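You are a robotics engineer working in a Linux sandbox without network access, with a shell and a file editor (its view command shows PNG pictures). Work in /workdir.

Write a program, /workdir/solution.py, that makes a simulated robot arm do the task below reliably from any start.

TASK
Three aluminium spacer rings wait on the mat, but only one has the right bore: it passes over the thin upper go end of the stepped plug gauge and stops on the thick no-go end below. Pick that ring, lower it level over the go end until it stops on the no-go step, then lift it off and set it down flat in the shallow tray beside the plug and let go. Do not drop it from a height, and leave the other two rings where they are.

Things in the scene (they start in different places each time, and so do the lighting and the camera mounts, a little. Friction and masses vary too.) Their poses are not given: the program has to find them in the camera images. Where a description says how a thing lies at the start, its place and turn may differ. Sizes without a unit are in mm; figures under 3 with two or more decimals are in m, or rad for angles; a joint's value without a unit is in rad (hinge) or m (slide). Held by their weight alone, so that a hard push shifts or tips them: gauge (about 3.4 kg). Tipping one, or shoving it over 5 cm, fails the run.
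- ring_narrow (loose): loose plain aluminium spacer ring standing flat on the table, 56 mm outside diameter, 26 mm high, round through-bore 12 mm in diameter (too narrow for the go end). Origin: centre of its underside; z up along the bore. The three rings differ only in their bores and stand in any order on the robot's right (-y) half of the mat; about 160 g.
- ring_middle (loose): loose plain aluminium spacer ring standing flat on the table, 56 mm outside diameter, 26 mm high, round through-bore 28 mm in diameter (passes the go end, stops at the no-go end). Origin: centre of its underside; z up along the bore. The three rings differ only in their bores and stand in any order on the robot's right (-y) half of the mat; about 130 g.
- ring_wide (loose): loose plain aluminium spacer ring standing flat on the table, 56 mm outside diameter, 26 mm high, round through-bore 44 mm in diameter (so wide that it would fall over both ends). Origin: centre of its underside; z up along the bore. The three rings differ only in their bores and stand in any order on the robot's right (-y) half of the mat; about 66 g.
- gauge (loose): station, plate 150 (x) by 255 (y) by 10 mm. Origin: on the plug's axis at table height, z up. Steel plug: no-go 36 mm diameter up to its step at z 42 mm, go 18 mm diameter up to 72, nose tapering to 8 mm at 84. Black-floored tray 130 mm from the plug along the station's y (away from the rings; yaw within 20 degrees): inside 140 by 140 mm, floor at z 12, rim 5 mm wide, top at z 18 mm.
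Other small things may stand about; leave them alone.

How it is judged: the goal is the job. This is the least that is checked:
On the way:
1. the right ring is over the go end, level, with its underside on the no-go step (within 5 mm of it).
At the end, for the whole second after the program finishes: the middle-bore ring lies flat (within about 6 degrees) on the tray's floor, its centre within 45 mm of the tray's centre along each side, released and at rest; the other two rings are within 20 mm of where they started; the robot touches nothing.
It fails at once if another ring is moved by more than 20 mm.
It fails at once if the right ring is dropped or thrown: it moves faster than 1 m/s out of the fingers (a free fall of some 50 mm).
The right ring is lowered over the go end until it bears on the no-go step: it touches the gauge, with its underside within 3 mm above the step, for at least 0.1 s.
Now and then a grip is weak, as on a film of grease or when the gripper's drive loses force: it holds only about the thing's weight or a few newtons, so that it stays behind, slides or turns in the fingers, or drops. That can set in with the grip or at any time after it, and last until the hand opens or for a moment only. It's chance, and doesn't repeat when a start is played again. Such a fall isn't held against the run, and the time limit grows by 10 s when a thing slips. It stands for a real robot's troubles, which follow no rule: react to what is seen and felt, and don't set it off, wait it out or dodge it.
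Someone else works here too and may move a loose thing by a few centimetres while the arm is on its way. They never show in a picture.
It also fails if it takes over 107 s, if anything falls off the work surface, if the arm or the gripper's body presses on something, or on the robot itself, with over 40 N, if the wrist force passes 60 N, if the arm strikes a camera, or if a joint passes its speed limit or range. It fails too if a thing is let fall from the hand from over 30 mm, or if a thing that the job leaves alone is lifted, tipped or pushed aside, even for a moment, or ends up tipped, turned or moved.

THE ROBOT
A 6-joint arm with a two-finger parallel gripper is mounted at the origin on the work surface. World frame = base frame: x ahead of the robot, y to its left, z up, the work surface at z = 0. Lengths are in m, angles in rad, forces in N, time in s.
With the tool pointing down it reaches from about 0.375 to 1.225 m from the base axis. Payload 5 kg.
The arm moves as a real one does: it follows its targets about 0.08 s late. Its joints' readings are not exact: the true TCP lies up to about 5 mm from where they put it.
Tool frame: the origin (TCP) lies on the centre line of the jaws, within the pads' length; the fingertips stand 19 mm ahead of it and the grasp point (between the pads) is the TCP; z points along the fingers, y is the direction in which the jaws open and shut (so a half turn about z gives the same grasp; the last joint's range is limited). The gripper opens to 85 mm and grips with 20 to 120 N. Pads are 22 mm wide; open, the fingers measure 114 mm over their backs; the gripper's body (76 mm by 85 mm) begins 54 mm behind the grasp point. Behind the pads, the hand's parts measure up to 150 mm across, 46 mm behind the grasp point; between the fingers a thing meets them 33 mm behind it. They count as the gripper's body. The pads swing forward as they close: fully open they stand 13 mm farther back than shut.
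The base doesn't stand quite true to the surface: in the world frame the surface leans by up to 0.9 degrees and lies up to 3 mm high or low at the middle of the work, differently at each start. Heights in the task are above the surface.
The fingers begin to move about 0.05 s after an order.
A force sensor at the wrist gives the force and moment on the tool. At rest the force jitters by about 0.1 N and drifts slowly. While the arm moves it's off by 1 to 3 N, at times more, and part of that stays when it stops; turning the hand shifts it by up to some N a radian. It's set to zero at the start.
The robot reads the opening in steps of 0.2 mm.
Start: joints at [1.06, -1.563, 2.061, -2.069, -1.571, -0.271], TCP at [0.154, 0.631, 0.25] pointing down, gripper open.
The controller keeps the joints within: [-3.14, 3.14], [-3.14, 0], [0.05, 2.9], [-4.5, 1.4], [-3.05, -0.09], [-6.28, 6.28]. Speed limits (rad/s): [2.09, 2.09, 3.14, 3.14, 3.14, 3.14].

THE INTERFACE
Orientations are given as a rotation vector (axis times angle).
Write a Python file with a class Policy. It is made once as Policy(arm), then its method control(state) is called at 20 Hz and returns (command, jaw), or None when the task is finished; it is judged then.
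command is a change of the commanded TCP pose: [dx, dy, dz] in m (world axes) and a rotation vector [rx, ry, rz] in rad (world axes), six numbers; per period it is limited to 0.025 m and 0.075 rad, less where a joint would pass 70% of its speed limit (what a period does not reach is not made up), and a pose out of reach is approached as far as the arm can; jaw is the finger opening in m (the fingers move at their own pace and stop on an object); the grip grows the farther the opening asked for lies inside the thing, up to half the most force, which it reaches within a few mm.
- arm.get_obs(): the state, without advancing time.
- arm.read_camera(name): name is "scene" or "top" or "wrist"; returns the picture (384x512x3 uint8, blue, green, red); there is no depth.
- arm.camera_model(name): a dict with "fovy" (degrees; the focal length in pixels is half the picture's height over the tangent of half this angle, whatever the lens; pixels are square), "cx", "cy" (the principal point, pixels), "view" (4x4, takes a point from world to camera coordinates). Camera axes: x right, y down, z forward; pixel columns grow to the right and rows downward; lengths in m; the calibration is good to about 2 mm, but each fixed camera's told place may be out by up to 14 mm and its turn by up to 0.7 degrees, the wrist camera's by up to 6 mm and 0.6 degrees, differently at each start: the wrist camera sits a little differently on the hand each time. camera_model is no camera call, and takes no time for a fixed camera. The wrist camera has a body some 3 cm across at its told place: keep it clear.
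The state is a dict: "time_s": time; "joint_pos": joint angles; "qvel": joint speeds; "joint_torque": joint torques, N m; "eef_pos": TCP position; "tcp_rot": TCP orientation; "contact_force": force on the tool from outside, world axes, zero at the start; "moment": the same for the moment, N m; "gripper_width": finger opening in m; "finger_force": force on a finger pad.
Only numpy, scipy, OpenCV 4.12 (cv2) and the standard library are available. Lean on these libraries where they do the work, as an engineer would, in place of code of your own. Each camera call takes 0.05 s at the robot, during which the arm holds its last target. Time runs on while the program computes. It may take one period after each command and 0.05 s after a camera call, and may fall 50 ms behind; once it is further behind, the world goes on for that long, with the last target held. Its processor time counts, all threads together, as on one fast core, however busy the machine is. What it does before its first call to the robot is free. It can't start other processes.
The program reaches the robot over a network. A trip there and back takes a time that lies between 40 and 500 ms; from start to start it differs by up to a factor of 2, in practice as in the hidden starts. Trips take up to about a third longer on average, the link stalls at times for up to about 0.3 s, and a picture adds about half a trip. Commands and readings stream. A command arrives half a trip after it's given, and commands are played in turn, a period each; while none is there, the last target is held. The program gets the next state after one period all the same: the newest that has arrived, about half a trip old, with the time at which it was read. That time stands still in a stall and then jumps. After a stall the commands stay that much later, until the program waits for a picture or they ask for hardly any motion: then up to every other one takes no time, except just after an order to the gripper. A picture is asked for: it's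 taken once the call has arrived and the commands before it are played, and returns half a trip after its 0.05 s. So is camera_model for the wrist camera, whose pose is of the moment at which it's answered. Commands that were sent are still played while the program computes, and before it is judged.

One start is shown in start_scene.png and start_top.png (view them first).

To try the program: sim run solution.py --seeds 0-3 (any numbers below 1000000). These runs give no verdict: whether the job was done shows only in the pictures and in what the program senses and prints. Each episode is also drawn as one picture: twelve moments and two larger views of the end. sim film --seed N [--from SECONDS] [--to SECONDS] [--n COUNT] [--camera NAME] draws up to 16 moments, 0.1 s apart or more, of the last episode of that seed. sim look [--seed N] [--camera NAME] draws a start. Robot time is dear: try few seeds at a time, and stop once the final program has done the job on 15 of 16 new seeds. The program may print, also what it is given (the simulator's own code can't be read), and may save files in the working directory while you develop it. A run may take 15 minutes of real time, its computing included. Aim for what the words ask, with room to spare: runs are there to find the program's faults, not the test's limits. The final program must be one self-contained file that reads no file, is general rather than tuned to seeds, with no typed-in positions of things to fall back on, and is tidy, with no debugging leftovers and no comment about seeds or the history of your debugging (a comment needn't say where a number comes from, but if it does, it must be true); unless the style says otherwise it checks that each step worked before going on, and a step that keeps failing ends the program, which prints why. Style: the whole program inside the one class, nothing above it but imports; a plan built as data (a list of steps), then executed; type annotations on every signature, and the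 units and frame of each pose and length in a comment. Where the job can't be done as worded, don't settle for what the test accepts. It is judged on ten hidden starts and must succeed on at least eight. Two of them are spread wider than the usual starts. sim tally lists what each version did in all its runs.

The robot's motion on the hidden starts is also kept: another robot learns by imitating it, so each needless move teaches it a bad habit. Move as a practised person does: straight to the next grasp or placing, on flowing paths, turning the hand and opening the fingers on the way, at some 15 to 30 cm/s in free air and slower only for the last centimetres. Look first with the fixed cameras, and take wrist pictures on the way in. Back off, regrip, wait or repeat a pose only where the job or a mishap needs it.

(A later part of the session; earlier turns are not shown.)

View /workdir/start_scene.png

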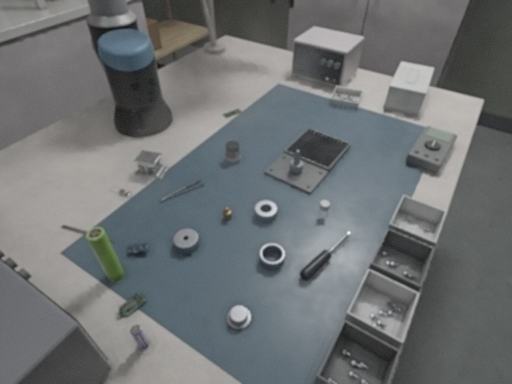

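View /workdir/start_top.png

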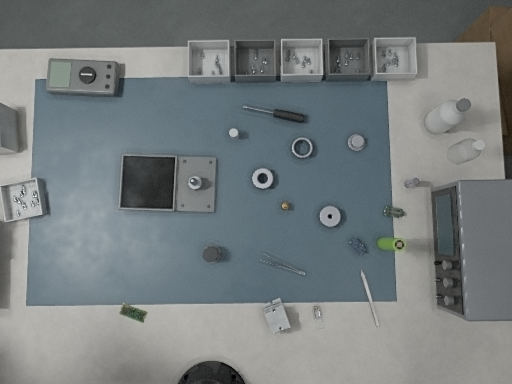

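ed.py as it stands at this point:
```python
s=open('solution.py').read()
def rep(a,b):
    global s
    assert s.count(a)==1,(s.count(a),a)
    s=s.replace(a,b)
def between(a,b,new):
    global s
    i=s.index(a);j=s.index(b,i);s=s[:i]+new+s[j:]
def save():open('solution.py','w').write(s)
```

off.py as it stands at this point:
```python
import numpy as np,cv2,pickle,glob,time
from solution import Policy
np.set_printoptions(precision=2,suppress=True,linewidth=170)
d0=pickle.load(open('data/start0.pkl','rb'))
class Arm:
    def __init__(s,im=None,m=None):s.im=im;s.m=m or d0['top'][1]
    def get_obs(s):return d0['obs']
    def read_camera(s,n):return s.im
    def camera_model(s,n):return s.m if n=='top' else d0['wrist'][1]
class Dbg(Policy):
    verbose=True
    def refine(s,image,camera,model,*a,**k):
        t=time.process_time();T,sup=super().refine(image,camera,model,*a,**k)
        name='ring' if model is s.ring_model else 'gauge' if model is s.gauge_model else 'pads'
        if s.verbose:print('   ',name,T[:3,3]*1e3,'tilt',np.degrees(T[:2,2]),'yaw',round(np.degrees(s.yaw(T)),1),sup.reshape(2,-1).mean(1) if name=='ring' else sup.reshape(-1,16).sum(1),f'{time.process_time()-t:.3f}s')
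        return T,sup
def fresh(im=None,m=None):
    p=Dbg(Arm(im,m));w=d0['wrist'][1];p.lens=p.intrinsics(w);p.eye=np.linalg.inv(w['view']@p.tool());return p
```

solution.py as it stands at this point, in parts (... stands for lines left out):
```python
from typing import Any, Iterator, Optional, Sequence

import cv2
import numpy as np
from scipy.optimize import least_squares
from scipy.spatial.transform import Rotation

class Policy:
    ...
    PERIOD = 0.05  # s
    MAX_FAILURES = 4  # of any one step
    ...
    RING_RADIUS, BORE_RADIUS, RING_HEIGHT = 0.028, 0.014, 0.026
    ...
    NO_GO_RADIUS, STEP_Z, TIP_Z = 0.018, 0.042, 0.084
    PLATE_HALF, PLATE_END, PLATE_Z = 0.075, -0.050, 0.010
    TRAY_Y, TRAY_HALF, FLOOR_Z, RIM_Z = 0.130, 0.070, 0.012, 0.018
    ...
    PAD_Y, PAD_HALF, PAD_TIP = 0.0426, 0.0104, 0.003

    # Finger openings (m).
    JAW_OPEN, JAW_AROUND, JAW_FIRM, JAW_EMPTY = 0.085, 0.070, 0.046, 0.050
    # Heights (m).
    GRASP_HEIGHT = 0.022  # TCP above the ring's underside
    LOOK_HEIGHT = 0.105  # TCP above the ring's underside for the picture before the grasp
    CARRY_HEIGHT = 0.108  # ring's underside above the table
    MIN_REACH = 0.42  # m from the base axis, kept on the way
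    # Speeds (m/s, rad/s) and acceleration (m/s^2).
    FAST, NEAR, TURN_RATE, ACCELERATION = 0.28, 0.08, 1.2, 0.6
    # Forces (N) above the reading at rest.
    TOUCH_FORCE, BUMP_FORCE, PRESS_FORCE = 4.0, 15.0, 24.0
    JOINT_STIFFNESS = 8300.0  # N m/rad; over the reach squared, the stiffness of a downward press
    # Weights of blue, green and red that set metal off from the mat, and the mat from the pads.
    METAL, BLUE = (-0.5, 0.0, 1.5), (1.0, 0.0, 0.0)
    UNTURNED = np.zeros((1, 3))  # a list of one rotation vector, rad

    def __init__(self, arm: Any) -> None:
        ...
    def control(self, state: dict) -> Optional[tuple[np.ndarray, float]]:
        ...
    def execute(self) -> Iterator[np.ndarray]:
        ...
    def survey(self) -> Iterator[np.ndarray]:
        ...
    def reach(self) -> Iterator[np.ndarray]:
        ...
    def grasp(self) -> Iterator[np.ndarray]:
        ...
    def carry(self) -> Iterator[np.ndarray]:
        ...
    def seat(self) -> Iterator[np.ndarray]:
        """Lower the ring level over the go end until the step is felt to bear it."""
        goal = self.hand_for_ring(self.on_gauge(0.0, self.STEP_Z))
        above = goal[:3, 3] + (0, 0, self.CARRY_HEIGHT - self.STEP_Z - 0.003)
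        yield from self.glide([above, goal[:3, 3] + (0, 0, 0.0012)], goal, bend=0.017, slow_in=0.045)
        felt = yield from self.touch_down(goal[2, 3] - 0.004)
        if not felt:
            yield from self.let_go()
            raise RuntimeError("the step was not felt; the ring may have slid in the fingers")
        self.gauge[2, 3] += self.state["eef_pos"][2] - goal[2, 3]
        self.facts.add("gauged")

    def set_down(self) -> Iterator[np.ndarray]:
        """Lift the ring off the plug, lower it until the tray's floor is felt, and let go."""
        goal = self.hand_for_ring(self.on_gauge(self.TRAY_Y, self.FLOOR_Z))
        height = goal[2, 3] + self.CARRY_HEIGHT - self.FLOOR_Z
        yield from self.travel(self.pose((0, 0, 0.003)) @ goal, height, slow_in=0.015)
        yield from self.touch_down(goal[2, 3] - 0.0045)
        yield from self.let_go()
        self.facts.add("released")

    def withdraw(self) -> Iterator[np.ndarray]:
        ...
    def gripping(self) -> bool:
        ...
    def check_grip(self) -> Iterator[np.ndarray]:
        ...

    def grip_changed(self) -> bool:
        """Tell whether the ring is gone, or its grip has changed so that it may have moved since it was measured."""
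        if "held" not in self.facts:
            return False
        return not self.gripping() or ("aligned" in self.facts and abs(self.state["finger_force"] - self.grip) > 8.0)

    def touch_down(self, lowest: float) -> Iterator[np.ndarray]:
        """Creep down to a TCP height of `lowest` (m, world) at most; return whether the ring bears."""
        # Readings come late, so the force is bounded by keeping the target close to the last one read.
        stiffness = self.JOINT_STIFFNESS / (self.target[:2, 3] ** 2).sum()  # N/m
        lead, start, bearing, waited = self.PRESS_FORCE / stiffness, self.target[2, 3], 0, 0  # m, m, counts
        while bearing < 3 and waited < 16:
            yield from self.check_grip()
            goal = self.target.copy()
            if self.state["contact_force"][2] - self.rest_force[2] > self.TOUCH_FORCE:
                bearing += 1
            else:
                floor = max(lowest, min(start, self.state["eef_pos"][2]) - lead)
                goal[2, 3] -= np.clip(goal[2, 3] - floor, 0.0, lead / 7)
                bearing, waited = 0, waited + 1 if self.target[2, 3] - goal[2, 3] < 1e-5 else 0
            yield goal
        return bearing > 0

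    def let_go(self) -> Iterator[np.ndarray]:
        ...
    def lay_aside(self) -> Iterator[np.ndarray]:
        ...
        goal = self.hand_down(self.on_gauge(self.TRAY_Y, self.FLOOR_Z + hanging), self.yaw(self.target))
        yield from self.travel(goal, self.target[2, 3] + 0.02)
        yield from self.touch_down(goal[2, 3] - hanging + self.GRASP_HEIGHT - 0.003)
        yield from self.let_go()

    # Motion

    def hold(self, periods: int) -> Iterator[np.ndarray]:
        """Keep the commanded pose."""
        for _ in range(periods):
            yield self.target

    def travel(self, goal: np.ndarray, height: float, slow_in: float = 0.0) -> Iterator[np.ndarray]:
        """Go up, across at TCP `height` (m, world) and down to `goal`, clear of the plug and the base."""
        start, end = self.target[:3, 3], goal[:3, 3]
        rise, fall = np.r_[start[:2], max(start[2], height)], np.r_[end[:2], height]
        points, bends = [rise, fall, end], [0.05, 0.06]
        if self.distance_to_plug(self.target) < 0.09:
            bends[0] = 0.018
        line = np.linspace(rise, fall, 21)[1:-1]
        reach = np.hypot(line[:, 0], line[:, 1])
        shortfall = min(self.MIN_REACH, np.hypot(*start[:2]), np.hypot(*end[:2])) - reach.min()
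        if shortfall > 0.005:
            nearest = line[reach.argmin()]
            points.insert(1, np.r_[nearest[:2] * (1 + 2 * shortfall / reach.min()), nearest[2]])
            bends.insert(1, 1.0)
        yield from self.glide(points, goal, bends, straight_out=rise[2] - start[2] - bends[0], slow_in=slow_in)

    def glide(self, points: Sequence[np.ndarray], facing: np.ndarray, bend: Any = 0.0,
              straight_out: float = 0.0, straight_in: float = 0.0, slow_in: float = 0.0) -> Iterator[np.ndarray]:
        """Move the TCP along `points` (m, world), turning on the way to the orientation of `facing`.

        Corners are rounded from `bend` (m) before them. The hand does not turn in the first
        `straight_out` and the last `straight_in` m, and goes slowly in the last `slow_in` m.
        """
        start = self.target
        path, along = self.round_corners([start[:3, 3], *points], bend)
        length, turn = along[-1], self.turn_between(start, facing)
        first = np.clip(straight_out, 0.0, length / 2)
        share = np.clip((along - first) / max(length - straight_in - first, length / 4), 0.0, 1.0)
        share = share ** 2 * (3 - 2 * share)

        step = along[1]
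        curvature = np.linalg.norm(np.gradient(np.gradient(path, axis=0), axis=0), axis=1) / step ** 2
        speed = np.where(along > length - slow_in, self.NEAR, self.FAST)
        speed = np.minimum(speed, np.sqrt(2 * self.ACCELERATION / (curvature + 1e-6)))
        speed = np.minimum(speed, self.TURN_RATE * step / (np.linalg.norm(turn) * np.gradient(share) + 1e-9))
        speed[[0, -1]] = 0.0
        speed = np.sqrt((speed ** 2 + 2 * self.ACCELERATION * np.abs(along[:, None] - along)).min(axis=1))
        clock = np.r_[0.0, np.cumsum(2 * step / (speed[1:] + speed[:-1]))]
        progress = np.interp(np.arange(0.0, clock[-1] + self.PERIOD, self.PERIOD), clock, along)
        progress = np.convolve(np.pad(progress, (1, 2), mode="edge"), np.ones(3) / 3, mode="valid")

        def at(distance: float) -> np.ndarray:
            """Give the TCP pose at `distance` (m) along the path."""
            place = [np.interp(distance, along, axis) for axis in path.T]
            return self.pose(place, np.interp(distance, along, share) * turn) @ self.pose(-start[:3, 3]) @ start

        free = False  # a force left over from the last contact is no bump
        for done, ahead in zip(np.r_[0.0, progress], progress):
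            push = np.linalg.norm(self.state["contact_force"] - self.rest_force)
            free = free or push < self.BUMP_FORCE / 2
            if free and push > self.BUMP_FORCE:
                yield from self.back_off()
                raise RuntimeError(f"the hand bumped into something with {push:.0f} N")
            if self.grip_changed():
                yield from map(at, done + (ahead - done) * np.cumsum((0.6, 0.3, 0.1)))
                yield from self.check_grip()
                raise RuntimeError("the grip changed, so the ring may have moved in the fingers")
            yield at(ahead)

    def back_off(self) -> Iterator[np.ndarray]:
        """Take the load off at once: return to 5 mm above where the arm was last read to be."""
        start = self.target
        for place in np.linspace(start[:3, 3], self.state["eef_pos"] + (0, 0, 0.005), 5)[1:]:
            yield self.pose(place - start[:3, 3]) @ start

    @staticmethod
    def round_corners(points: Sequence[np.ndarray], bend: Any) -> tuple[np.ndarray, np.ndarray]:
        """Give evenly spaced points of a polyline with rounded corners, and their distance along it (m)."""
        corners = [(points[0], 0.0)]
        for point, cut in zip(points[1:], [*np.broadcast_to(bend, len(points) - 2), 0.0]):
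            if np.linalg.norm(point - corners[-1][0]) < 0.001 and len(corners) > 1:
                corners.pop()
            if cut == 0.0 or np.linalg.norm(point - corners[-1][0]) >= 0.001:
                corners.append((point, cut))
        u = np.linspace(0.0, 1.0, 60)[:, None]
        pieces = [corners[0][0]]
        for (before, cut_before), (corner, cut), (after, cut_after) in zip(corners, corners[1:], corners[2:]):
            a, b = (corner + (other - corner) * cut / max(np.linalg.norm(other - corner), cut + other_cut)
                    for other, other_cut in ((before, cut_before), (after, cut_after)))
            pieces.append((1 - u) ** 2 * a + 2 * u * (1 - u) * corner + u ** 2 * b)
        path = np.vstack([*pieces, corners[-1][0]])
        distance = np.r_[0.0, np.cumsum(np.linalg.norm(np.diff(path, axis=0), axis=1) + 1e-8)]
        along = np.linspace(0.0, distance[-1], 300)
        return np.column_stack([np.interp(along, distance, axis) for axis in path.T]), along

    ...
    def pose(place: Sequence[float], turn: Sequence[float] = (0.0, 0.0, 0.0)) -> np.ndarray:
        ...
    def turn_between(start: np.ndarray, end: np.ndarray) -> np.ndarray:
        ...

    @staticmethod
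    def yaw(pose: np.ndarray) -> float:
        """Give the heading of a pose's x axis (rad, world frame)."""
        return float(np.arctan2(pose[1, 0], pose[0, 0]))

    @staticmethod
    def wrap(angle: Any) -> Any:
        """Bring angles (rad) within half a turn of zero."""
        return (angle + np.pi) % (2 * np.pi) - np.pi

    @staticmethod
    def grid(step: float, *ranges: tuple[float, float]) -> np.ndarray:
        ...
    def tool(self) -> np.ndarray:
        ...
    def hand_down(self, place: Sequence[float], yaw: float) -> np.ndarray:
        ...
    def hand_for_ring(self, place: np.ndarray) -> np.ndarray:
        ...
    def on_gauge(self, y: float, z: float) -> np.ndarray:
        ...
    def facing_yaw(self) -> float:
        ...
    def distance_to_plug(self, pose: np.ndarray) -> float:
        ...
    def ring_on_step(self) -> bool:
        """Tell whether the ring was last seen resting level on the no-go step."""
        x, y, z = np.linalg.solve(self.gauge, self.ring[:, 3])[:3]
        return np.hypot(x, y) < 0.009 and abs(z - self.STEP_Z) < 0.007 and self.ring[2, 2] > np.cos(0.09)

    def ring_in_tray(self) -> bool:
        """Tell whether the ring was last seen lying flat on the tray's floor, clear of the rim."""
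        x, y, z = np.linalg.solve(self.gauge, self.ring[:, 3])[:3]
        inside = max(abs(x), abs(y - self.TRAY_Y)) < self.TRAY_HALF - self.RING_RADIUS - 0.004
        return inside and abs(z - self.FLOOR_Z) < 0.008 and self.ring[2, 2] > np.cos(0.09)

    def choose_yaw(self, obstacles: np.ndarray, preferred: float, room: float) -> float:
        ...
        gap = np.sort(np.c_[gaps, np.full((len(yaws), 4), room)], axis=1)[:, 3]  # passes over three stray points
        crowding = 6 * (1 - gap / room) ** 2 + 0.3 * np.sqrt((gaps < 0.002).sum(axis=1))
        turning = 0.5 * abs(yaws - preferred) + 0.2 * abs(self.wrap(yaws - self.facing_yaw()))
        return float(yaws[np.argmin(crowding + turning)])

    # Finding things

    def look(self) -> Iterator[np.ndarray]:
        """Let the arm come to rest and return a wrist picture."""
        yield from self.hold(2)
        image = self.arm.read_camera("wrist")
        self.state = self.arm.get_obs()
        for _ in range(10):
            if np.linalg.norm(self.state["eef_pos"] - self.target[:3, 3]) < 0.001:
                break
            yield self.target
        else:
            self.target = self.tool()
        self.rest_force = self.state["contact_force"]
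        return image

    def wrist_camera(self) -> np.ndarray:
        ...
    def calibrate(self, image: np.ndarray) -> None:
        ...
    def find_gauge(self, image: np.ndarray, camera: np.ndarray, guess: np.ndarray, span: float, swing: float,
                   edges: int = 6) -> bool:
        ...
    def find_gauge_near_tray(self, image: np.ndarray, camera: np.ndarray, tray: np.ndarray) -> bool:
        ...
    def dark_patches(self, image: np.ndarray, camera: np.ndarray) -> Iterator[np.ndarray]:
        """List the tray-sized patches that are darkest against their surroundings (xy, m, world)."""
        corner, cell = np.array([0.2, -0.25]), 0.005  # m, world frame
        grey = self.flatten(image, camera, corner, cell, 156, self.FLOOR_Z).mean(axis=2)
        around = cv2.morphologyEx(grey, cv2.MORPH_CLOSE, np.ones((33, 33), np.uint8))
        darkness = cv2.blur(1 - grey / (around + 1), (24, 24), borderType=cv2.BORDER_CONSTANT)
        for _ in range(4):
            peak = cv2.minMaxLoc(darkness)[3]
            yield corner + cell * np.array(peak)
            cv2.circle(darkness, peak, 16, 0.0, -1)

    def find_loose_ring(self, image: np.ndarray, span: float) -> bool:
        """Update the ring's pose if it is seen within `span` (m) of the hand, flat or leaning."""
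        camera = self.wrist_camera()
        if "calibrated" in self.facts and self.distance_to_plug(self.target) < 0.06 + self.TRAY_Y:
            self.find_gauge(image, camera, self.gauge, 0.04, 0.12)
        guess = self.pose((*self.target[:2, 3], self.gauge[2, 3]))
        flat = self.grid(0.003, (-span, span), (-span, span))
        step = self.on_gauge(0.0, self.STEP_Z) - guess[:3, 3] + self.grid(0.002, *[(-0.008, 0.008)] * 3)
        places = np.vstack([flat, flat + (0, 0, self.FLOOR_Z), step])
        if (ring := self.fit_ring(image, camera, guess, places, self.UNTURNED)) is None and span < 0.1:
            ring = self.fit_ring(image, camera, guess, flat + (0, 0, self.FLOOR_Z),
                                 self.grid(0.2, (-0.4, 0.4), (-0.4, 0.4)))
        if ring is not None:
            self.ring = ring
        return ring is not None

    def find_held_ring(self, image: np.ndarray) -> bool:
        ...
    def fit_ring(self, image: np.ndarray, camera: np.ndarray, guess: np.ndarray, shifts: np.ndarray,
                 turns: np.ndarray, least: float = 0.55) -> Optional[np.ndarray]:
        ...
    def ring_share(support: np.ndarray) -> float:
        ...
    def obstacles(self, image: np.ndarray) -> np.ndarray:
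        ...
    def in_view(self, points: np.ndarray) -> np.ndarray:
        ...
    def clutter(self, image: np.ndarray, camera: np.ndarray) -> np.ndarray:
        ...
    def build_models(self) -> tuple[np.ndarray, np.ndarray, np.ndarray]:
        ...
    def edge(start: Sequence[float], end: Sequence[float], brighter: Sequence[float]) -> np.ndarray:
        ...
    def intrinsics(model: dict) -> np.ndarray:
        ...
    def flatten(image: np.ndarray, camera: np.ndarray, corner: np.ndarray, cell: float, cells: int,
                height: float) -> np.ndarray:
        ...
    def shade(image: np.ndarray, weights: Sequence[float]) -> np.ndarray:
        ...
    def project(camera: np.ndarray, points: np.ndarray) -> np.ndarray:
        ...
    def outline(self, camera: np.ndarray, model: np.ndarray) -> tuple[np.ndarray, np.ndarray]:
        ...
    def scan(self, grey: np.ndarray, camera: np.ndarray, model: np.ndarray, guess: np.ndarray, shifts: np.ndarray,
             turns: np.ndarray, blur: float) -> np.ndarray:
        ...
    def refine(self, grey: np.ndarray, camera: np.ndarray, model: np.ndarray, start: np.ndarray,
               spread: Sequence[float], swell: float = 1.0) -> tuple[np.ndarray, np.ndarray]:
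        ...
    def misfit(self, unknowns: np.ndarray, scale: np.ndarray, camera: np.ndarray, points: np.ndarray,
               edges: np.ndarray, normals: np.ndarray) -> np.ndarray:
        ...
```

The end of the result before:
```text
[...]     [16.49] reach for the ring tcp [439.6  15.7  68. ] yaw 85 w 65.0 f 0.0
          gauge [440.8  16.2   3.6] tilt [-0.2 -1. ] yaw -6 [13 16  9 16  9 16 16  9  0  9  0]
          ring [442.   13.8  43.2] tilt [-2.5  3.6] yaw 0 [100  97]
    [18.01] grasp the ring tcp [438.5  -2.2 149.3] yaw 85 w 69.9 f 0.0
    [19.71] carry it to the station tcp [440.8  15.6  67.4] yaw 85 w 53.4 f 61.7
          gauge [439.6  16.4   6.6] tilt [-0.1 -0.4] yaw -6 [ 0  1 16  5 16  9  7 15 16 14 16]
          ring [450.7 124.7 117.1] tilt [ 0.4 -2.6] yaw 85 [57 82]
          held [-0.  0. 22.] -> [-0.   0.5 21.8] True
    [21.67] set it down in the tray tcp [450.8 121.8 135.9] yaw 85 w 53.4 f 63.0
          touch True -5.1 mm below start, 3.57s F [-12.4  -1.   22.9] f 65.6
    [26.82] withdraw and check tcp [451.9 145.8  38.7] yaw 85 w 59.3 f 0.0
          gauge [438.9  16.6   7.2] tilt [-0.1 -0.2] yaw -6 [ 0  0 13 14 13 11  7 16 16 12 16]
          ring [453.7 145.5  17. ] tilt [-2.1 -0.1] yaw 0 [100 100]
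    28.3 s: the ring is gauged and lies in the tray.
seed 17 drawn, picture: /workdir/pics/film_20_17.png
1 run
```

```bash
cd /workdir; python3 - <<'E'
from ed import *
import ed
rep("from typing import Any, Iterator, Optional, Sequence","from typing import Any, Generator, Iterator, Optional, Sequence, Union")
rep("CARRY_HEIGHT = 0.108","CARRY_HEIGHT = 0.112")
rep("= 4.0, 15.0, 24.0","= 6.0, 15.0, 22.0")
rep("waited < 16","waited < 24")
rep("goal[:3, 3] + (0, 0, 0.0012)], goal, bend=0.017, slow_in=0.045)","goal[:3, 3] + (0, 0, 0.0016)], goal, bend=0.020,\n                              straight_in=0.045, slow_in=0.045)")
rep("""        self.gauge[2, 3] += self.state["eef_pos"][2] - goal[2, 3]
""","""        early = self.state["eef_pos"][2] - goal[2, 3]  # m
        if early > 0.004:
            yield from self.back_off()
            raise RuntimeError(f"the ring stopped {1000 * early:.0f} mm above the step")
        self.gauge[2, 3] += early
""")
rep("self.pose((0, 0, 0.003)) @ goal, height","self.pose((0, 0, 0.0022)) @ goal, height")
rep("        yield from self.hold(2)\n","        yield from [self.target] * 3\n")
between("    def hold(self","    def travel(","")
rep("def touch_down(self, lowest: float) -> Iterator[np.ndarray]:","def touch_down(self, lowest: float) -> Generator[np.ndarray, None, bool]:")
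rep("def look(self) -> Iterator[np.ndarray]:","def look(self) -> Generator[np.ndarray, None, np.ndarray]:")
rep("facing: np.ndarray, bend: Any = 0.0,","facing: np.ndarray, bend: Union[float, list[float]] = 0.0,")
rep("def round_corners(points: Sequence[np.ndarray], bend: Any) ->","def round_corners(points: Sequence[np.ndarray], bend: Union[float, list[float]]) ->")
rep("def wrap(angle: Any) -> Any:","def wrap(angle: Union[float, np.ndarray]) -> Union[float, np.ndarray]:")
rep("""if "calibrated" in self.facts and self.distance_to_plug(self.target)""","""if self.distance_to_plug(self.target)""")
ed.s=ed.s.replace("np.cos(0.09)","self.LEVEL")
rep("""    MIN_REACH =""","""    LEVEL = np.cos(0.1)  # a ring whose axis is within 0.1 rad of the vertical counts as level
    MIN_REACH =""")
rep("np.array([0.2, -0.25]), 0.005","np.array([0.2, -0.1]), 0.005")
rep("cell, 156, self.FLOOR_Z","cell, 140, self.FLOOR_Z")
save()
E
cat solution.py; awk 'length>120' solution.py
cat > a2.py <<'E'
from off import *
Dbg.verbose=False
L=[(cv2.imread(f'pics/look_{i}.png'),None) for i in [1,2,3]+list(range(6,18))]
for f in sorted(glob.glob('data/r_*')):
    pics,log,m=pickle.load(open(f,'rb'));L.append((pics[0][1],m['top']))
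for im,m in L:
    p=fresh(im,m);m=p.arm.m;list(p.survey());c=np.array(list(p.dark_patches(im,p.intrinsics(m)@m['view'][:3])));d=np.linalg.norm(c-p.on_gauge(.13,0)[:2],axis=1);print(d.argmin(),round(d.min()*1e3),end=' | ')
print()
for t,tm in(('638_298',4.1),('527_90',3.3)):
    pics,log,m=pickle.load(open(f'/workdir/data/r_{t}.pkl','rb'));r=pics[1][5][:3,3]
    st=min((l[0] for l in log),key=lambda s:abs(s['time_s']-tm));print(st['eef_pos']-r,np.linalg.norm(st['eef_pos']-r))
E
python3 a2.py
```

```text
from typing import Any, Generator, Iterator, Optional, Sequence, Union

import cv2
import numpy as np
from scipy.optimize import least_squares
from scipy.spatial.transform import Rotation


class Policy:
    """Try the middle-bore ring on the plug gauge, then lay it in the tray.

    Lengths are in m, angles in rad, forces in N and times in s. A pose is a 4x4 matrix in the
    world frame unless its comment names another. A camera is a 3x4 matrix from world to pixels.
    A step is a generator of commanded TCP poses, one a period; it raises RuntimeError on failure.
    """

    PERIOD = 0.05  # s
    MAX_FAILURES = 4  # of any one step

    # Ring frame (m): origin at the centre of the underside, z along the bore.
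    RING_RADIUS, BORE_RADIUS, RING_HEIGHT = 0.028, 0.014, 0.026
    # Gauge frame (m): origin on the plug's axis at table height, y towards the tray, z up.
    NO_GO_RADIUS, STEP_Z, TIP_Z = 0.018, 0.042, 0.084
    PLATE_HALF, PLATE_END, PLATE_Z = 0.075, -0.050, 0.010
    TRAY_Y, TRAY_HALF, FLOOR_Z, RIM_Z = 0.130, 0.070, 0.012, 0.018
    # Tool frame (m): outline of the fully open pads as the wrist camera sees them.
    PAD_Y, PAD_HALF, PAD_TIP = 0.0426, 0.0104, 0.003

    # Finger openings (m).
    JAW_OPEN, JAW_AROUND, JAW_FIRM, JAW_EMPTY = 0.085, 0.070, 0.046, 0.050
    # Heights (m).
    GRASP_HEIGHT = 0.022  # TCP above the ring's underside
    LOOK_HEIGHT = 0.105  # TCP above the ring's underside for the picture before the grasp
    CARRY_HEIGHT = 0.112  # ring's underside above the table
    LEVEL = np.cos(0.1)  # a ring whose axis is within 0.1 rad of the vertical counts as level
    MIN_REACH = 0.42  # m from the base axis, kept on the way
    # Speeds (m/s, rad/s) and acceleration (m/s^2).
    FAST, NEAR, TURN_RATE, ACCELERATION = 0.28, 0.08, 1.2, 0.6
    # Forces (N) above the reading at rest.
    TOUCH_FORCE, BUMP_FORCE, PRESS_FORCE = 6.0, 15.0, 22.0
    JOINT_STIFFNESS = 8300.0  # N m/rad; over the reach squared, the stiffness of a downward press
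    # Weights of blue, green and red that set metal off from the mat, and the mat from the pads.
    METAL, BLUE = (-0.5, 0.0, 1.5), (1.0, 0.0, 0.0)
    UNTURNED = np.zeros((1, 3))  # a list of one rotation vector, rad

    def __init__(self, arm: Any) -> None:
        self.arm = arm
        self.ring_model, self.gauge_model, self.pad_model = self.build_models()
        self.state = arm.get_obs()
        self.target = self.tool()  # commanded TCP pose
        self.jaw = self.JAW_OPEN  # commanded opening, m
        self.rest_force = np.zeros(3)  # wrist force with nothing touched, N, world axes
        self.lens = np.eye(3)  # wrist camera's intrinsics, pixels
        self.eye = np.eye(4)  # wrist camera's pose, tool frame
        self.ring = np.eye(4)  # ring's pose when last on its own
        self.held = np.eye(4)  # held ring's pose, tool frame
        self.gauge = np.eye(4)  # gauge's pose
        self.grasp_yaw = 0.0  # heading of the tool's x axis for the grasp, rad, world frame
        self.last_held = np.zeros(3)  # TCP position when the ring was last felt, m, world frame
        self.grip = 0.0  # finger force when the held ring was last measured, N
        self.facts: set[str] = set()
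        # Name, action, and the facts any of which makes the step needless.
        self.plan = [
            ("survey the bench", self.survey, {"surveyed"}),
            ("reach for the ring", self.reach, {"sighted", "held", "released"}),
            ("grasp the ring", self.grasp, {"held", "released"}),
            ("carry it to the station", self.carry, {"aligned", "released"}),
            ("seat it on the no-go step", self.seat, {"gauged"}),
            ("set it down in the tray", self.set_down, {"released"}),
            ("withdraw and check", self.withdraw, {"done"}),
        ]
        self.program = self.execute()

    def control(self, state: dict) -> Optional[tuple[np.ndarray, float]]:
        """Give the change to the next commanded pose (m, rad, world axes) and the opening (m)."""
        self.state = state
        if self.gripping():
            self.last_held = state["eef_pos"]
        goal = next(self.program, None)
        if goal is None:
            return None
        command = np.r_[goal[:3, 3] - self.target[:3, 3], self.turn_between(self.target, goal)]
        self.target = goal
        return command, self.jaw

    def execute(self) -> Iterator[np.ndarray]:
        """Run the first step still needed, until the job is done or a step keeps failing."""
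        failures = {name: 0 for name, _, _ in self.plan}
        while "done" not in self.facts:
            name, action, _ = next(step for step in self.plan if not step[2] & self.facts)
            try:
                yield from action()
            except RuntimeError as reason:
                failures[name] += 1
                print(f"{self.state['time_s']:.1f} s: could not {name}: {reason}")
                if failures[name] >= self.MAX_FAILURES:
                    print(f"Giving up: '{name}' failed {failures[name]} times.")
                    return
                self.facts -= {"sighted", "aligned", "released"}
        print(f"{self.state['time_s']:.1f} s: the ring is gauged and lies in the tray.")

    # Steps

    def survey(self) -> Iterator[np.ndarray]:
        """Find the ring, the gauge and room for the fingers with the top camera."""
        yield self.target
        image = self.arm.read_camera("top")
        top, wrist = self.arm.camera_model("top"), self.arm.camera_model("wrist")
        camera = self.intrinsics(top) @ top["view"][:3]
        self.lens, self.eye = self.intrinsics(wrist), np.linalg.inv(wrist["view"] @ self.tool())

        # The rings stand within the arm's reach on its right; m, world frame.
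        places = self.grid(0.003, (0.2, 0.95), (-0.6, 0.15))
        grey = self.shade(image, self.METAL)
        ring = self.scan(grey, camera, self.ring_model, np.eye(4), places, self.UNTURNED, blur=1.0)
        ring, support = self.refine(grey, camera, self.ring_model, ring, (0.005, 0.005, 0.001, 1e-5, 1e-5, 1e-5))
        if self.ring_share(support) < 0.7:
            raise RuntimeError("the top camera shows no ring with the middle bore")
        self.ring = ring
        if not any(self.find_gauge_near_tray(image, camera, tray) for tray in self.dark_patches(image, camera)):
            raise RuntimeError("the top camera shows no gauge")
        # From this far, heights are not measured well: slide the gauge along its line of sight onto the table.
        sight = self.gauge[:3, 3] - np.linalg.inv(top["view"])[:3, 3]
        self.gauge = self.pose(self.gauge[:3, 3] - sight * self.gauge[2, 3] / sight[2], (0, 0, self.yaw(self.gauge)))
        self.grasp_yaw = self.choose_yaw(self.clutter(image, camera), self.facing_yaw(), 0.022)
        self.facts.add("surveyed")

    def reach(self) -> Iterator[np.ndarray]:
        """Bring the open hand over the ring, and find it exactly: it may have been moved."""
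        for _ in range(3):
            # The hand stops 18 mm to one side, so that the fingers hide less of the ring's surroundings.
            goal = self.hand_down(self.ring[:3, 3], self.grasp_yaw) @ self.pose((-0.018, 0, -self.LOOK_HEIGHT))
            if self.distance_to_plug(goal) < 0.12:
                goal[2, 3] = max(goal[2, 3], self.gauge[2, 3] + self.TIP_Z + 0.030)
            self.jaw = self.JAW_AROUND if "calibrated" in self.facts else self.JAW_OPEN
            yield from self.travel(goal, max(goal[2, 3], (self.target[2, 3] + goal[2, 3]) / 2))
            image = yield from self.look()
            if "calibrated" not in self.facts:
                self.calibrate(image)
            if not self.find_loose_ring(image, 0.09):
                yield from self.glide([goal[:3, 3] + (0, 0, 0.15)], goal)
                image = yield from self.look()
                if not self.find_loose_ring(image, 0.25):
                    raise RuntimeError("the ring is not in sight, or stands on its side")
                continue
            if self.ring_in_tray() and "gauged" in self.facts:
                self.facts.add("done")
                return
            if self.ring_on_step():
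                self.facts.add("gauged")
            self.grasp_yaw = self.choose_yaw(self.obstacles(image), self.grasp_yaw, 0.016)
            fingers = self.hand_down(self.ring[:3, 3], self.grasp_yaw) @ ((0, 0), (-0.05, 0.05), (0, 0), (1, 1))
            if self.in_view(fingers[:2].T).all():
                self.facts.add("sighted")
                return
        raise RuntimeError("there is no clear view of where the fingers must go")

    def grasp(self) -> Iterator[np.ndarray]:
        """Come down along the ring's axis and close on its outside."""
        self.facts.discard("sighted")
        goal = self.ring @ self.hand_down((0, 0, self.GRASP_HEIGHT), self.grasp_yaw)
        above = goal[:3, 3] + self.ring[:3, 2] * (self.target[2, 3] - goal[2, 3] - 0.008)
        self.jaw = self.JAW_AROUND
        yield from self.glide([above, goal[:3, 3]], goal, bend=0.025, straight_in=0.04, slow_in=0.02)
        # The pads swing forward as they squeeze: close softly, and rise 0.6 mm to spare the ring the press.
        for opening, rise in zip((60, 59, 58, 56.5, 55, 53.5), (0, 0, 0, 0.2, 0.4, 0.6)):  # mm
            self.jaw = opening / 1000
            yield self.pose((0, 0, rise / 1000)) @ goal
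        self.jaw = self.JAW_FIRM
        for _ in range(20):
            if self.state["gripper_width"] < self.JAW_EMPTY or self.state["finger_force"] > 40.0:
                break
            yield self.target
        if not self.gripping() or self.state["gripper_width"] > 2 * self.RING_RADIUS + 0.003:
            raise RuntimeError(f"the fingers stopped at {1000 * self.state['gripper_width']:.0f} mm")
        self.held = np.linalg.inv(goal) @ self.ring
        self.facts.add("held")

    def carry(self) -> Iterator[np.ndarray]:
        """Carry the ring to just short of its next place; measure it and the gauge in one picture."""
        place = self.on_gauge(self.TRAY_Y if "gauged" in self.facts else 0.0, self.CARRY_HEIGHT)
        yaw = self.facing_yaw() + np.clip(self.wrap(self.yaw(self.target) - self.facing_yaw()), -0.4, 0.4)
        goal = self.hand_down(place, yaw) @ self.pose((-0.022, 0, -self.held[2, 3]))
        yield from self.travel(goal, goal[2, 3])
        image = yield from self.look()
        yield from self.check_grip()
        if not self.find_gauge(image, self.wrist_camera(), self.gauge, 0.064, 0.24):
            raise RuntimeError("the wrist camera does not show the gauge")
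        if self.find_held_ring(image):
            self.grip = self.state["finger_force"]
            self.facts.add("aligned")
        else:
            yield from self.lay_aside()
            raise RuntimeError("the ring has turned or slid too far in the fingers")

    def seat(self) -> Iterator[np.ndarray]:
        """Lower the ring level over the go end until the step is felt to bear it."""
        goal = self.hand_for_ring(self.on_gauge(0.0, self.STEP_Z))
        above = goal[:3, 3] + (0, 0, self.CARRY_HEIGHT - self.STEP_Z - 0.003)
        yield from self.glide([above, goal[:3, 3] + (0, 0, 0.0016)], goal, bend=0.020,
                              straight_in=0.045, slow_in=0.045)
        felt = yield from self.touch_down(goal[2, 3] - 0.004)
        if not felt:
            yield from self.let_go()
            raise RuntimeError("the step was not felt; the ring may have slid in the fingers")
        early = self.state["eef_pos"][2] - goal[2, 3]  # m
        if early > 0.004:
            yield from self.back_off()
            raise RuntimeError(f"the ring stopped {1000 * early:.0f} mm above the step")
        self.gauge[2, 3] += early
        self.facts.add("gauged")

    def set_down(self) -> Iterator[np.ndarray]:
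        """Lift the ring off the plug, lower it until the tray's floor is felt, and let go."""
        goal = self.hand_for_ring(self.on_gauge(self.TRAY_Y, self.FLOOR_Z))
        height = goal[2, 3] + self.CARRY_HEIGHT - self.FLOOR_Z
        yield from self.travel(self.pose((0, 0, 0.0022)) @ goal, height, slow_in=0.015)
        yield from self.touch_down(goal[2, 3] - 0.0045)
        yield from self.let_go()
        self.facts.add("released")

    def withdraw(self) -> Iterator[np.ndarray]:
        """Rise clear of the ring and see that it lies flat in the tray."""
        yield from self.glide([self.target[:3, 3] + (0, 0, 0.08)], self.target)
        image = yield from self.look()
        if not (self.find_loose_ring(image, 0.09) and self.ring_in_tray()):
            raise RuntimeError("the ring is not seen lying flat in the tray")
        self.facts.add("done")

    # Gripping and touching

    def gripping(self) -> bool:
        """Tell whether something is felt between the fingers."""
        return self.state["finger_force"] > 0.1 and self.state["gripper_width"] > self.JAW_EMPTY

    def check_grip(self) -> Iterator[np.ndarray]:
        """Fail if the held ring is no longer felt, noting whether the fingers then close on nothing."""
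        if "held" not in self.facts or self.gripping():
            return
        for _ in range(20):
            if self.state["gripper_width"] < self.JAW_EMPTY:
                self.facts.discard("held")
                self.ring = self.pose((*self.last_held[:2], self.gauge[2, 3]))
                self.grasp_yaw = self.yaw(self.target)
                raise RuntimeError("the ring slipped out of the fingers")
            if self.gripping():
                break
            yield self.target
        raise RuntimeError("the grip went slack")

    def grip_changed(self) -> bool:
        """Tell whether the ring is gone, or its grip has changed so that it may have moved since it was measured."""
        if "held" not in self.facts:
            return False
        return not self.gripping() or ("aligned" in self.facts and abs(self.state["finger_force"] - self.grip) > 8.0)

    def touch_down(self, lowest: float) -> Generator[np.ndarray, None, bool]:
        """Creep down to a TCP height of `lowest` (m, world) at most; return whether the ring bears."""
        # Readings come late, so the force is bounded by keeping the target close to the last one read.
        stiffness = self.JOINT_STIFFNESS / (self.target[:2, 3] ** 2).sum()  # N/m
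        lead, start, bearing, waited = self.PRESS_FORCE / stiffness, self.target[2, 3], 0, 0  # m, m, counts
        while bearing < 3 and waited < 24:
            yield from self.check_grip()
            goal = self.target.copy()
            if self.state["contact_force"][2] - self.rest_force[2] > self.TOUCH_FORCE:
                bearing += 1
            else:
                floor = max(lowest, min(start, self.state["eef_pos"][2]) - lead)
                goal[2, 3] -= np.clip(goal[2, 3] - floor, 0.0, lead / 7)
                bearing, waited = 0, waited + 1 if self.target[2, 3] - goal[2, 3] < 1e-5 else 0
            yield goal
        return bearing > 0
< truncated lines 273-504 >
...f nearly all of it is seen with its tray at about `tray` (xy, m, world)."""
        return any(self.find_gauge(image, camera, self.pose((*tray, 0), (0, 0, yaw)) @ self.pose((0, -self.TRAY_Y, 0)),
                                   0.044, 0.24, edges=9) for yaw in (0.0, -0.45, 0.45))

    def dark_patches(self, image: np.ndarray, camera: np.ndarray) -> Iterator[np.ndarray]:
        """List the tray-sized patches that are darkest against their surroundings (xy, m, world)."""
        corner, cell = np.array([0.2, -0.1]), 0.005  # m, world frame
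        grey = self.flatten(image, camera, corner, cell, 140, self.FLOOR_Z).mean(axis=2)
        around = cv2.morphologyEx(grey, cv2.MORPH_CLOSE, np.ones((33, 33), np.uint8))
        darkness = cv2.blur(1 - grey / (around + 1), (24, 24), borderType=cv2.BORDER_CONSTANT)
        for _ in range(4):
            peak = cv2.minMaxLoc(darkness)[3]
            yield corner + cell * np.array(peak)
            cv2.circle(darkness, peak, 16, 0.0, -1)

    def find_loose_ring(self, image: np.ndarray, span: float) -> bool:
        """Update the ring's pose if it is seen within `span` (m) of the hand, flat or leaning."""
        camera = self.wrist_camera()
        if self.distance_to_plug(self.target) < 0.06 + self.TRAY_Y:
            self.find_gauge(image, camera, self.gauge, 0.04, 0.12)
        guess = self.pose((*self.target[:2, 3], self.gauge[2, 3]))
        flat = self.grid(0.003, (-span, span), (-span, span))
        step = self.on_gauge(0.0, self.STEP_Z) - guess[:3, 3] + self.grid(0.002, *[(-0.008, 0.008)] * 3)
        places = np.vstack([flat, flat + (0, 0, self.FLOOR_Z), step])
        if (ring := self.fit_ring(image, camera, guess, places, self.UNTURNED)) is None and span < 0.1:
            ring = self.fit_ring(image, camera, guess, flat + (0, 0, self.FLOOR_Z),
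                                 self.grid(0.2, (-0.4, 0.4), (-0.4, 0.4)))
        if ring is not None:
            self.ring = ring
        return ring is not None

    def find_held_ring(self, image: np.ndarray) -> bool:
        """Update the ring's pose in the hand if it is seen there, held well enough to be worked with."""
        tool = self.tool()
        guess = tool @ self.pose((0, 0, self.GRASP_HEIGHT), (np.pi, 0, 0))
        slides = self.grid(0.0015, (-0.012, 0.012), (-0.003, 0.003), (-0.009, 0.018)) @ tool[:3, :3].T
        turns = np.arange(-0.6, 0.61, 0.15)[:, None] * tool[:3, 1]
        ring = self.fit_ring(image, self.wrist_camera(), guess, slides, turns, least=0.35)
        if ring is None:
            return False
        held = np.linalg.inv(tool) @ ring
        # Its distance is what the picture tells worst. Unless it has clearly moved across the pads,
        # take the point of the line of sight that lies where it was along the tool's x axis.
        sight = (held @ (0, 0, self.RING_HEIGHT, 1))[:3] - self.eye[:3, 3]
        if abs(self.held[0, 3] - held[0, 3]) < 0.003:
            held[:3, 3] += sight * (self.held[0, 3] - held[0, 3]) / sight[0]
        self.held = held
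        return ring[2, 2] > np.cos(0.35) and -0.006 < held[2, 3] - self.GRASP_HEIGHT < 0.010

    def fit_ring(self, image: np.ndarray, camera: np.ndarray, guess: np.ndarray, shifts: np.ndarray,
                 turns: np.ndarray, least: float = 0.55) -> Optional[np.ndarray]:
        """Give the pose of the middle-bore ring, if seen; a tilt too small to measure is taken as none."""
        grey = self.shade(image, self.METAL)
        ring = self.scan(grey, camera, self.ring_model, guess, shifts, turns, blur=2.0)
        ring, support = self.refine(grey, camera, self.ring_model, ring, (0.01, 0.01, 0.01, 0.15, 0.15, 1e-5))
        if self.ring_share(support) < least:
            return None
        face = (ring @ (0, 0, self.RING_HEIGHT, 1))[:3]
        if ring[2, 2] < self.LEVEL:
            return self.pose(ring[:3, 3], Rotation.align_vectors([ring[:3, 2]], [[0, 0, 1]])[0].as_rotvec())
        level = self.pose(face - (0, 0, self.RING_HEIGHT))
        return self.refine(grey, camera, self.ring_model, level, (0.01,) * 3 + (1e-5,) * 3)[0]

    @staticmethod
    def ring_share(support: np.ndarray) -> float:
        """Give the share that was found of the ring model's rim or of its bore, whichever is less."""
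        return float(support.reshape(2, -1).mean(axis=1).min())

    def obstacles(self, image: np.ndarray) -> np.ndarray:
        """List points near the ring that the fingers must miss (xy, m, world), from a wrist picture."""
        x, y, z = np.linalg.solve(self.gauge, self.ring[:, 3])[:3]
        if z > 0.005 and abs(x) < self.PLATE_HALF and self.PLATE_END < y < self.TRAY_Y + self.PLATE_HALF:
            if self.ring_on_step():
                return np.zeros((0, 2))
            plug = self.grid(0.004, *[(-self.NO_GO_RADIUS, self.NO_GO_RADIUS)] * 2)
            rim = self.gauge_model[self.gauge_model[:, 2] > self.FLOOR_Z, :3]
            return np.vstack([plug, rim]) @ self.gauge[:2, :3].T + self.gauge[:2, 3]
        points = self.clutter(image, self.wrist_camera())
        return points[self.in_view(points)]

    def in_view(self, points: np.ndarray) -> np.ndarray:
        """Tell which points level with the ring's top (xy, m, world) the hand does not hide from its camera."""
        points = np.c_[points, np.full(len(points), self.ring[2, 3] + self.RING_HEIGHT), np.ones(len(points))]
        rays = np.linalg.solve(self.tool(), points.T).T[:, :3] - self.eye[:3, 3]
        x, y, _ = (self.eye[:3, 3] + rays * (0.010 - self.eye[2, 3]) / rays[:, 2:]).T  # at the fingertips, tool frame
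        return (x > 0.020) | ((x > -0.030) & (abs(y) < self.state["gripper_width"] / 2 - 0.006))

    def clutter(self, image: np.ndarray, camera: np.ndarray) -> np.ndarray:
        """List points on the outlines of things around the ring (xy, m, world)."""
        cell, cells = 0.002, 91  # m, count
        corner = self.ring[:2, 3] - cell * (cells // 2)
        patch = self.flatten(cv2.GaussianBlur(image, (0, 0), 0.8), camera, corner, cell, cells,
                             self.ring[2, 3] + self.RING_HEIGHT)
        # Shadows keep the mat's tint and glare changes it gradually; things change it sharply or show bright ridges.
        bright = patch.sum(axis=2) + 30
        tint = cv2.morphologyEx((patch[..., 0] - patch[..., 2]) / bright, cv2.MORPH_GRADIENT, np.ones((3, 3), np.uint8))
        ridge = cv2.morphologyEx(bright, cv2.MORPH_TOPHAT, np.ones((7, 7), np.uint8)) / bright
        odd = cv2.medianBlur(((tint > 0.018) | (ridge > 0.18)).astype(np.uint8), 3)
        points = corner + cell * np.argwhere(odd)[:, ::-1]
        # The ring's own wall shows between its top face and its underside, as seen from the camera.
        eye = -np.linalg.solve(camera[:, :3], camera[:, 3]) - self.ring[:3, 3]
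        wall = np.linspace(0, 1, 4)[:, None] * eye[:2] * self.RING_HEIGHT / eye[2] + self.ring[:2, 3]
        return points[np.linalg.norm(points[:, None] - wall, axis=2).min(axis=1) > self.RING_RADIUS + 0.007]

    # Fitting edge models to pictures

    def build_models(self) -> tuple[np.ndarray, np.ndarray, np.ndarray]:
        """Give the edges of the ring, the gauge and the pads, each in its own frame.

        A row holds a point (m), the edge's direction and the direction of its brighter side.
        """
        angle = np.linspace(0, 2 * np.pi, 40, endpoint=False)
        out = np.c_[np.cos(angle), np.sin(angle), 0 * angle]
        ring = [np.c_[radius * out + (0, 0, self.RING_HEIGHT), np.cross((0, 0, 1), out), side * out]
                for radius, side in ((self.RING_RADIUS, -1), (self.BORE_RADIUS, 1))]

        half, end, top = self.PLATE_HALF, self.PLATE_END, self.PLATE_Z
        gauge, pads = [self.edge((-half, end, top), (half, end, top), (0, 1, 0))], []
        for side in (-1, 1):
            gauge.append(self.edge((side * half, end, top), (side * half, -end, top), (-side, 0, 0)))
            for size, outwards in ((self.TRAY_HALF, side), (half, -side)):
                x, y, z = side * size, self.TRAY_Y, self.RIM_Z
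                gauge.append(self.edge((x, y - size, z), (x, y + size, z), (outwards, 0, 0)))
                gauge.append(self.edge((-size, y + x, z), (size, y + x, z), (0, outwards, 0)))
            x, y, z = self.PAD_HALF, side * self.PAD_Y, self.PAD_TIP
            pads.append(self.edge((0.002 - x, y, z), (x - 0.002, y, z), (0, 0, 1)))
            pads.append(self.edge((-x, y, z - 0.002), (-x, y, z - 0.018), (-1, 0, 0)))
            pads.append(self.edge((x, y + side * 0.001, z), (x, y + side * 0.005, z), (0, 0, 1)))
        return np.vstack(ring), np.vstack(gauge), np.vstack(pads)

    @staticmethod
    def edge(start: Sequence[float], end: Sequence[float], brighter: Sequence[float]) -> np.ndarray:
        """Give 16 model rows along a straight edge (m, model frame)."""
        direction = np.subtract(end, start) / np.linalg.norm(np.subtract(end, start))
        return np.c_[np.linspace(start, end, 18)[1:-1], np.tile([*direction, *brighter], (16, 1))]

    @staticmethod
    def intrinsics(model: dict) -> np.ndarray:
        """Give a camera's intrinsic matrix (pixels)."""
        focal = 192 / np.tan(np.radians(model["fovy"]) / 2)
        return np.array([[focal, 0, model["cx"]], [0, focal, model["cy"]], [0, 0, 1]])

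    @staticmethod
    def flatten(image: np.ndarray, camera: np.ndarray, corner: np.ndarray, cell: float, cells: int,
                height: float) -> np.ndarray:
        """Map a picture onto a level square at `height`, from `corner` on, `cell` a pixel (m, world)."""
        plane = np.array([[cell, 0, corner[0]], [0, cell, corner[1]], [0, 0, height], [0, 0, 1]])
        return cv2.warpPerspective(image, camera @ plane, (cells, cells), flags=cv2.INTER_LINEAR | cv2.WARP_INVERSE_MAP,
                                   borderMode=cv2.BORDER_REPLICATE).astype(np.float32)

    @staticmethod
    def shade(image: np.ndarray, weights: Sequence[float]) -> np.ndarray:
        """Mix a picture's colours into one lightly smoothed channel."""
        return cv2.GaussianBlur(cv2.transform(image.astype(np.float32), np.array([weights])), (0, 0), 0.8)

    @staticmethod
    def project(camera: np.ndarray, points: np.ndarray) -> np.ndarray:
        """Give the pixels of points (m, in the frame that the camera matrix takes)."""
        rays = points @ camera[:, :3].T + camera[:, 3]
        return rays[:, :2] / rays[:, 2:]

    def outline(self, camera: np.ndarray, model: np.ndarray) -> tuple[np.ndarray, np.ndarray]:
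        """Give the pixels of a model's edge points and the edge normals, towards the brighter side."""
        pixels = self.project(camera, model[:, :3])
        along, brighter = (self.project(camera, model[:, :3] + 1e-4 * model[:, k:k + 3]) - pixels for k in (3, 6))
        normals = along[:, ::-1] * (-1, 1) / np.linalg.norm(along, axis=1, keepdims=True)
        return pixels, normals * np.sign((normals * brighter).sum(axis=1, keepdims=True))

    def scan(self, grey: np.ndarray, camera: np.ndarray, model: np.ndarray, guess: np.ndarray, shifts: np.ndarray,
             turns: np.ndarray, blur: float) -> np.ndarray:
        """Try the pose `guess` at all `shifts` (m) and `turns` (rad); give the one that best meets the edges."""
        soft = cv2.GaussianBlur(grey, (0, 0), blur)
        slope = np.dstack([cv2.Sobel(soft, cv2.CV_32F, *order, scale=1 / 8) for order in ((1, 0), (0, 1))])
        slope /= cv2.magnitude(slope[..., 0], slope[..., 1])[..., None] + 4 / blur
        offsets = (shifts @ camera[:, :3].T).astype(np.float32)
        sparse, best, start = model[::2], -np.inf, guess
        for turn in turns:
            turned = self.pose(guess[:3, 3], turn) @ self.pose(-guess[:3, 3]) @ guess
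            normals = self.outline(camera @ self.pose(shifts.mean(axis=0)) @ turned, sparse)[1].astype(np.float32)
            rays = (camera @ turned @ np.c_[sparse[:, :3], np.ones(len(sparse))].T).astype(np.float32)
            scores = []
            for batch in np.array_split(offsets, len(offsets) // 4000 + 1):
                u, v, depth = (batch[:, k, None] + rays[k] for k in range(3))
                found = cv2.remap(slope, u / depth, v / depth, cv2.INTER_NEAREST)
                scores.append(found.reshape(len(batch), -1) @ normals.ravel())
            scores = np.concatenate(scores)
            if scores.max() > best:
                best, start = scores.max(), self.pose(shifts[scores.argmax()]) @ turned
        return start

    def refine(self, grey: np.ndarray, camera: np.ndarray, model: np.ndarray, start: np.ndarray,
               spread: Sequence[float], swell: float = 1.0) -> tuple[np.ndarray, np.ndarray]:
        """Fit a pose to the edges near `start`; give it and which model points lie on an edge.

        `spread` is how far the pose may stray from `start` (m and rad, model frame), and `swell`
        how far the lighting may shift all edges towards their darker side (pixels).
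        """
        scale, change = np.r_[spread, swell], np.zeros(7)
        for width in (4.0, 3.0, 2.5):  # pixels
            pixels, normals = self.outline(camera @ start @ self.pose(change[:3], change[3:6]), model)
            across = np.arange(-width - 0.5, width + 0.51, 0.25)
            probes = (pixels[:, None] + across[:, None] * normals[:, None]).astype(np.float32)
            profile = cv2.remap(grey, probes, None, cv2.INTER_CUBIC, borderMode=cv2.BORDER_REPLICATE)
            rise = profile[:, 4:] - profile[:, :-4]
            peak = rise.argmax(axis=1)
            found = (rise.max(axis=1) > 4) & (peak > 0) & (peak < rise.shape[1] - 1)
            found &= ((pixels > 3) & (pixels < np.array(grey.shape[::-1]) - 4)).all(axis=1)
            edges = pixels + across[peak + 2, None] * normals
            fit = least_squares(self.misfit, change / scale, loss="cauchy", max_nfev=5,
                                args=(scale, camera @ start, model[found, :3], edges[found], normals[found]))
            change = fit.x * scale
        on_edge = found.copy()
        on_edge[found] = abs(fit.fun[:found.sum()]) < 2
        return start @ self.pose(change[:3], change[3:6]), on_edge

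    def misfit(self, unknowns: np.ndarray, scale: np.ndarray, camera: np.ndarray, points: np.ndarray,
               edges: np.ndarray, normals: np.ndarray) -> np.ndarray:
        """Give the model points' distances from their edges (half pixels), then the unknowns' own cost."""
        change = unknowns * scale
        pixels = self.project(camera @ self.pose(change[:3], change[3:6]), points)
        # Many small copies keep the unknowns' cost quadratic under the robust loss.
        return np.r_[2 * (((pixels - edges) * normals).sum(axis=1) - change[6]), np.tile(unknowns / 5, 25)]
0 7 | 0 6 | 0 7 | 0 5 | 0 1 | 0 10 | 0 4 | 0 13 | 0 2 | 0 5 | 0 1 | 0 6 | 0 5 | 0 8 | 0 5 | 0 9 | 0 6 | 0 4 | 0 7 | 0 2 | 0 11 | 0 3 | 0 4 | 0 4 | 0 6 | 0 10 | 0 4 | 0 6 | 0 3 | 
[-0.1   0.18  0.19] 0.27750510296710706
[-0.1   0.19  0.2 ] 0.2913574591349875
```

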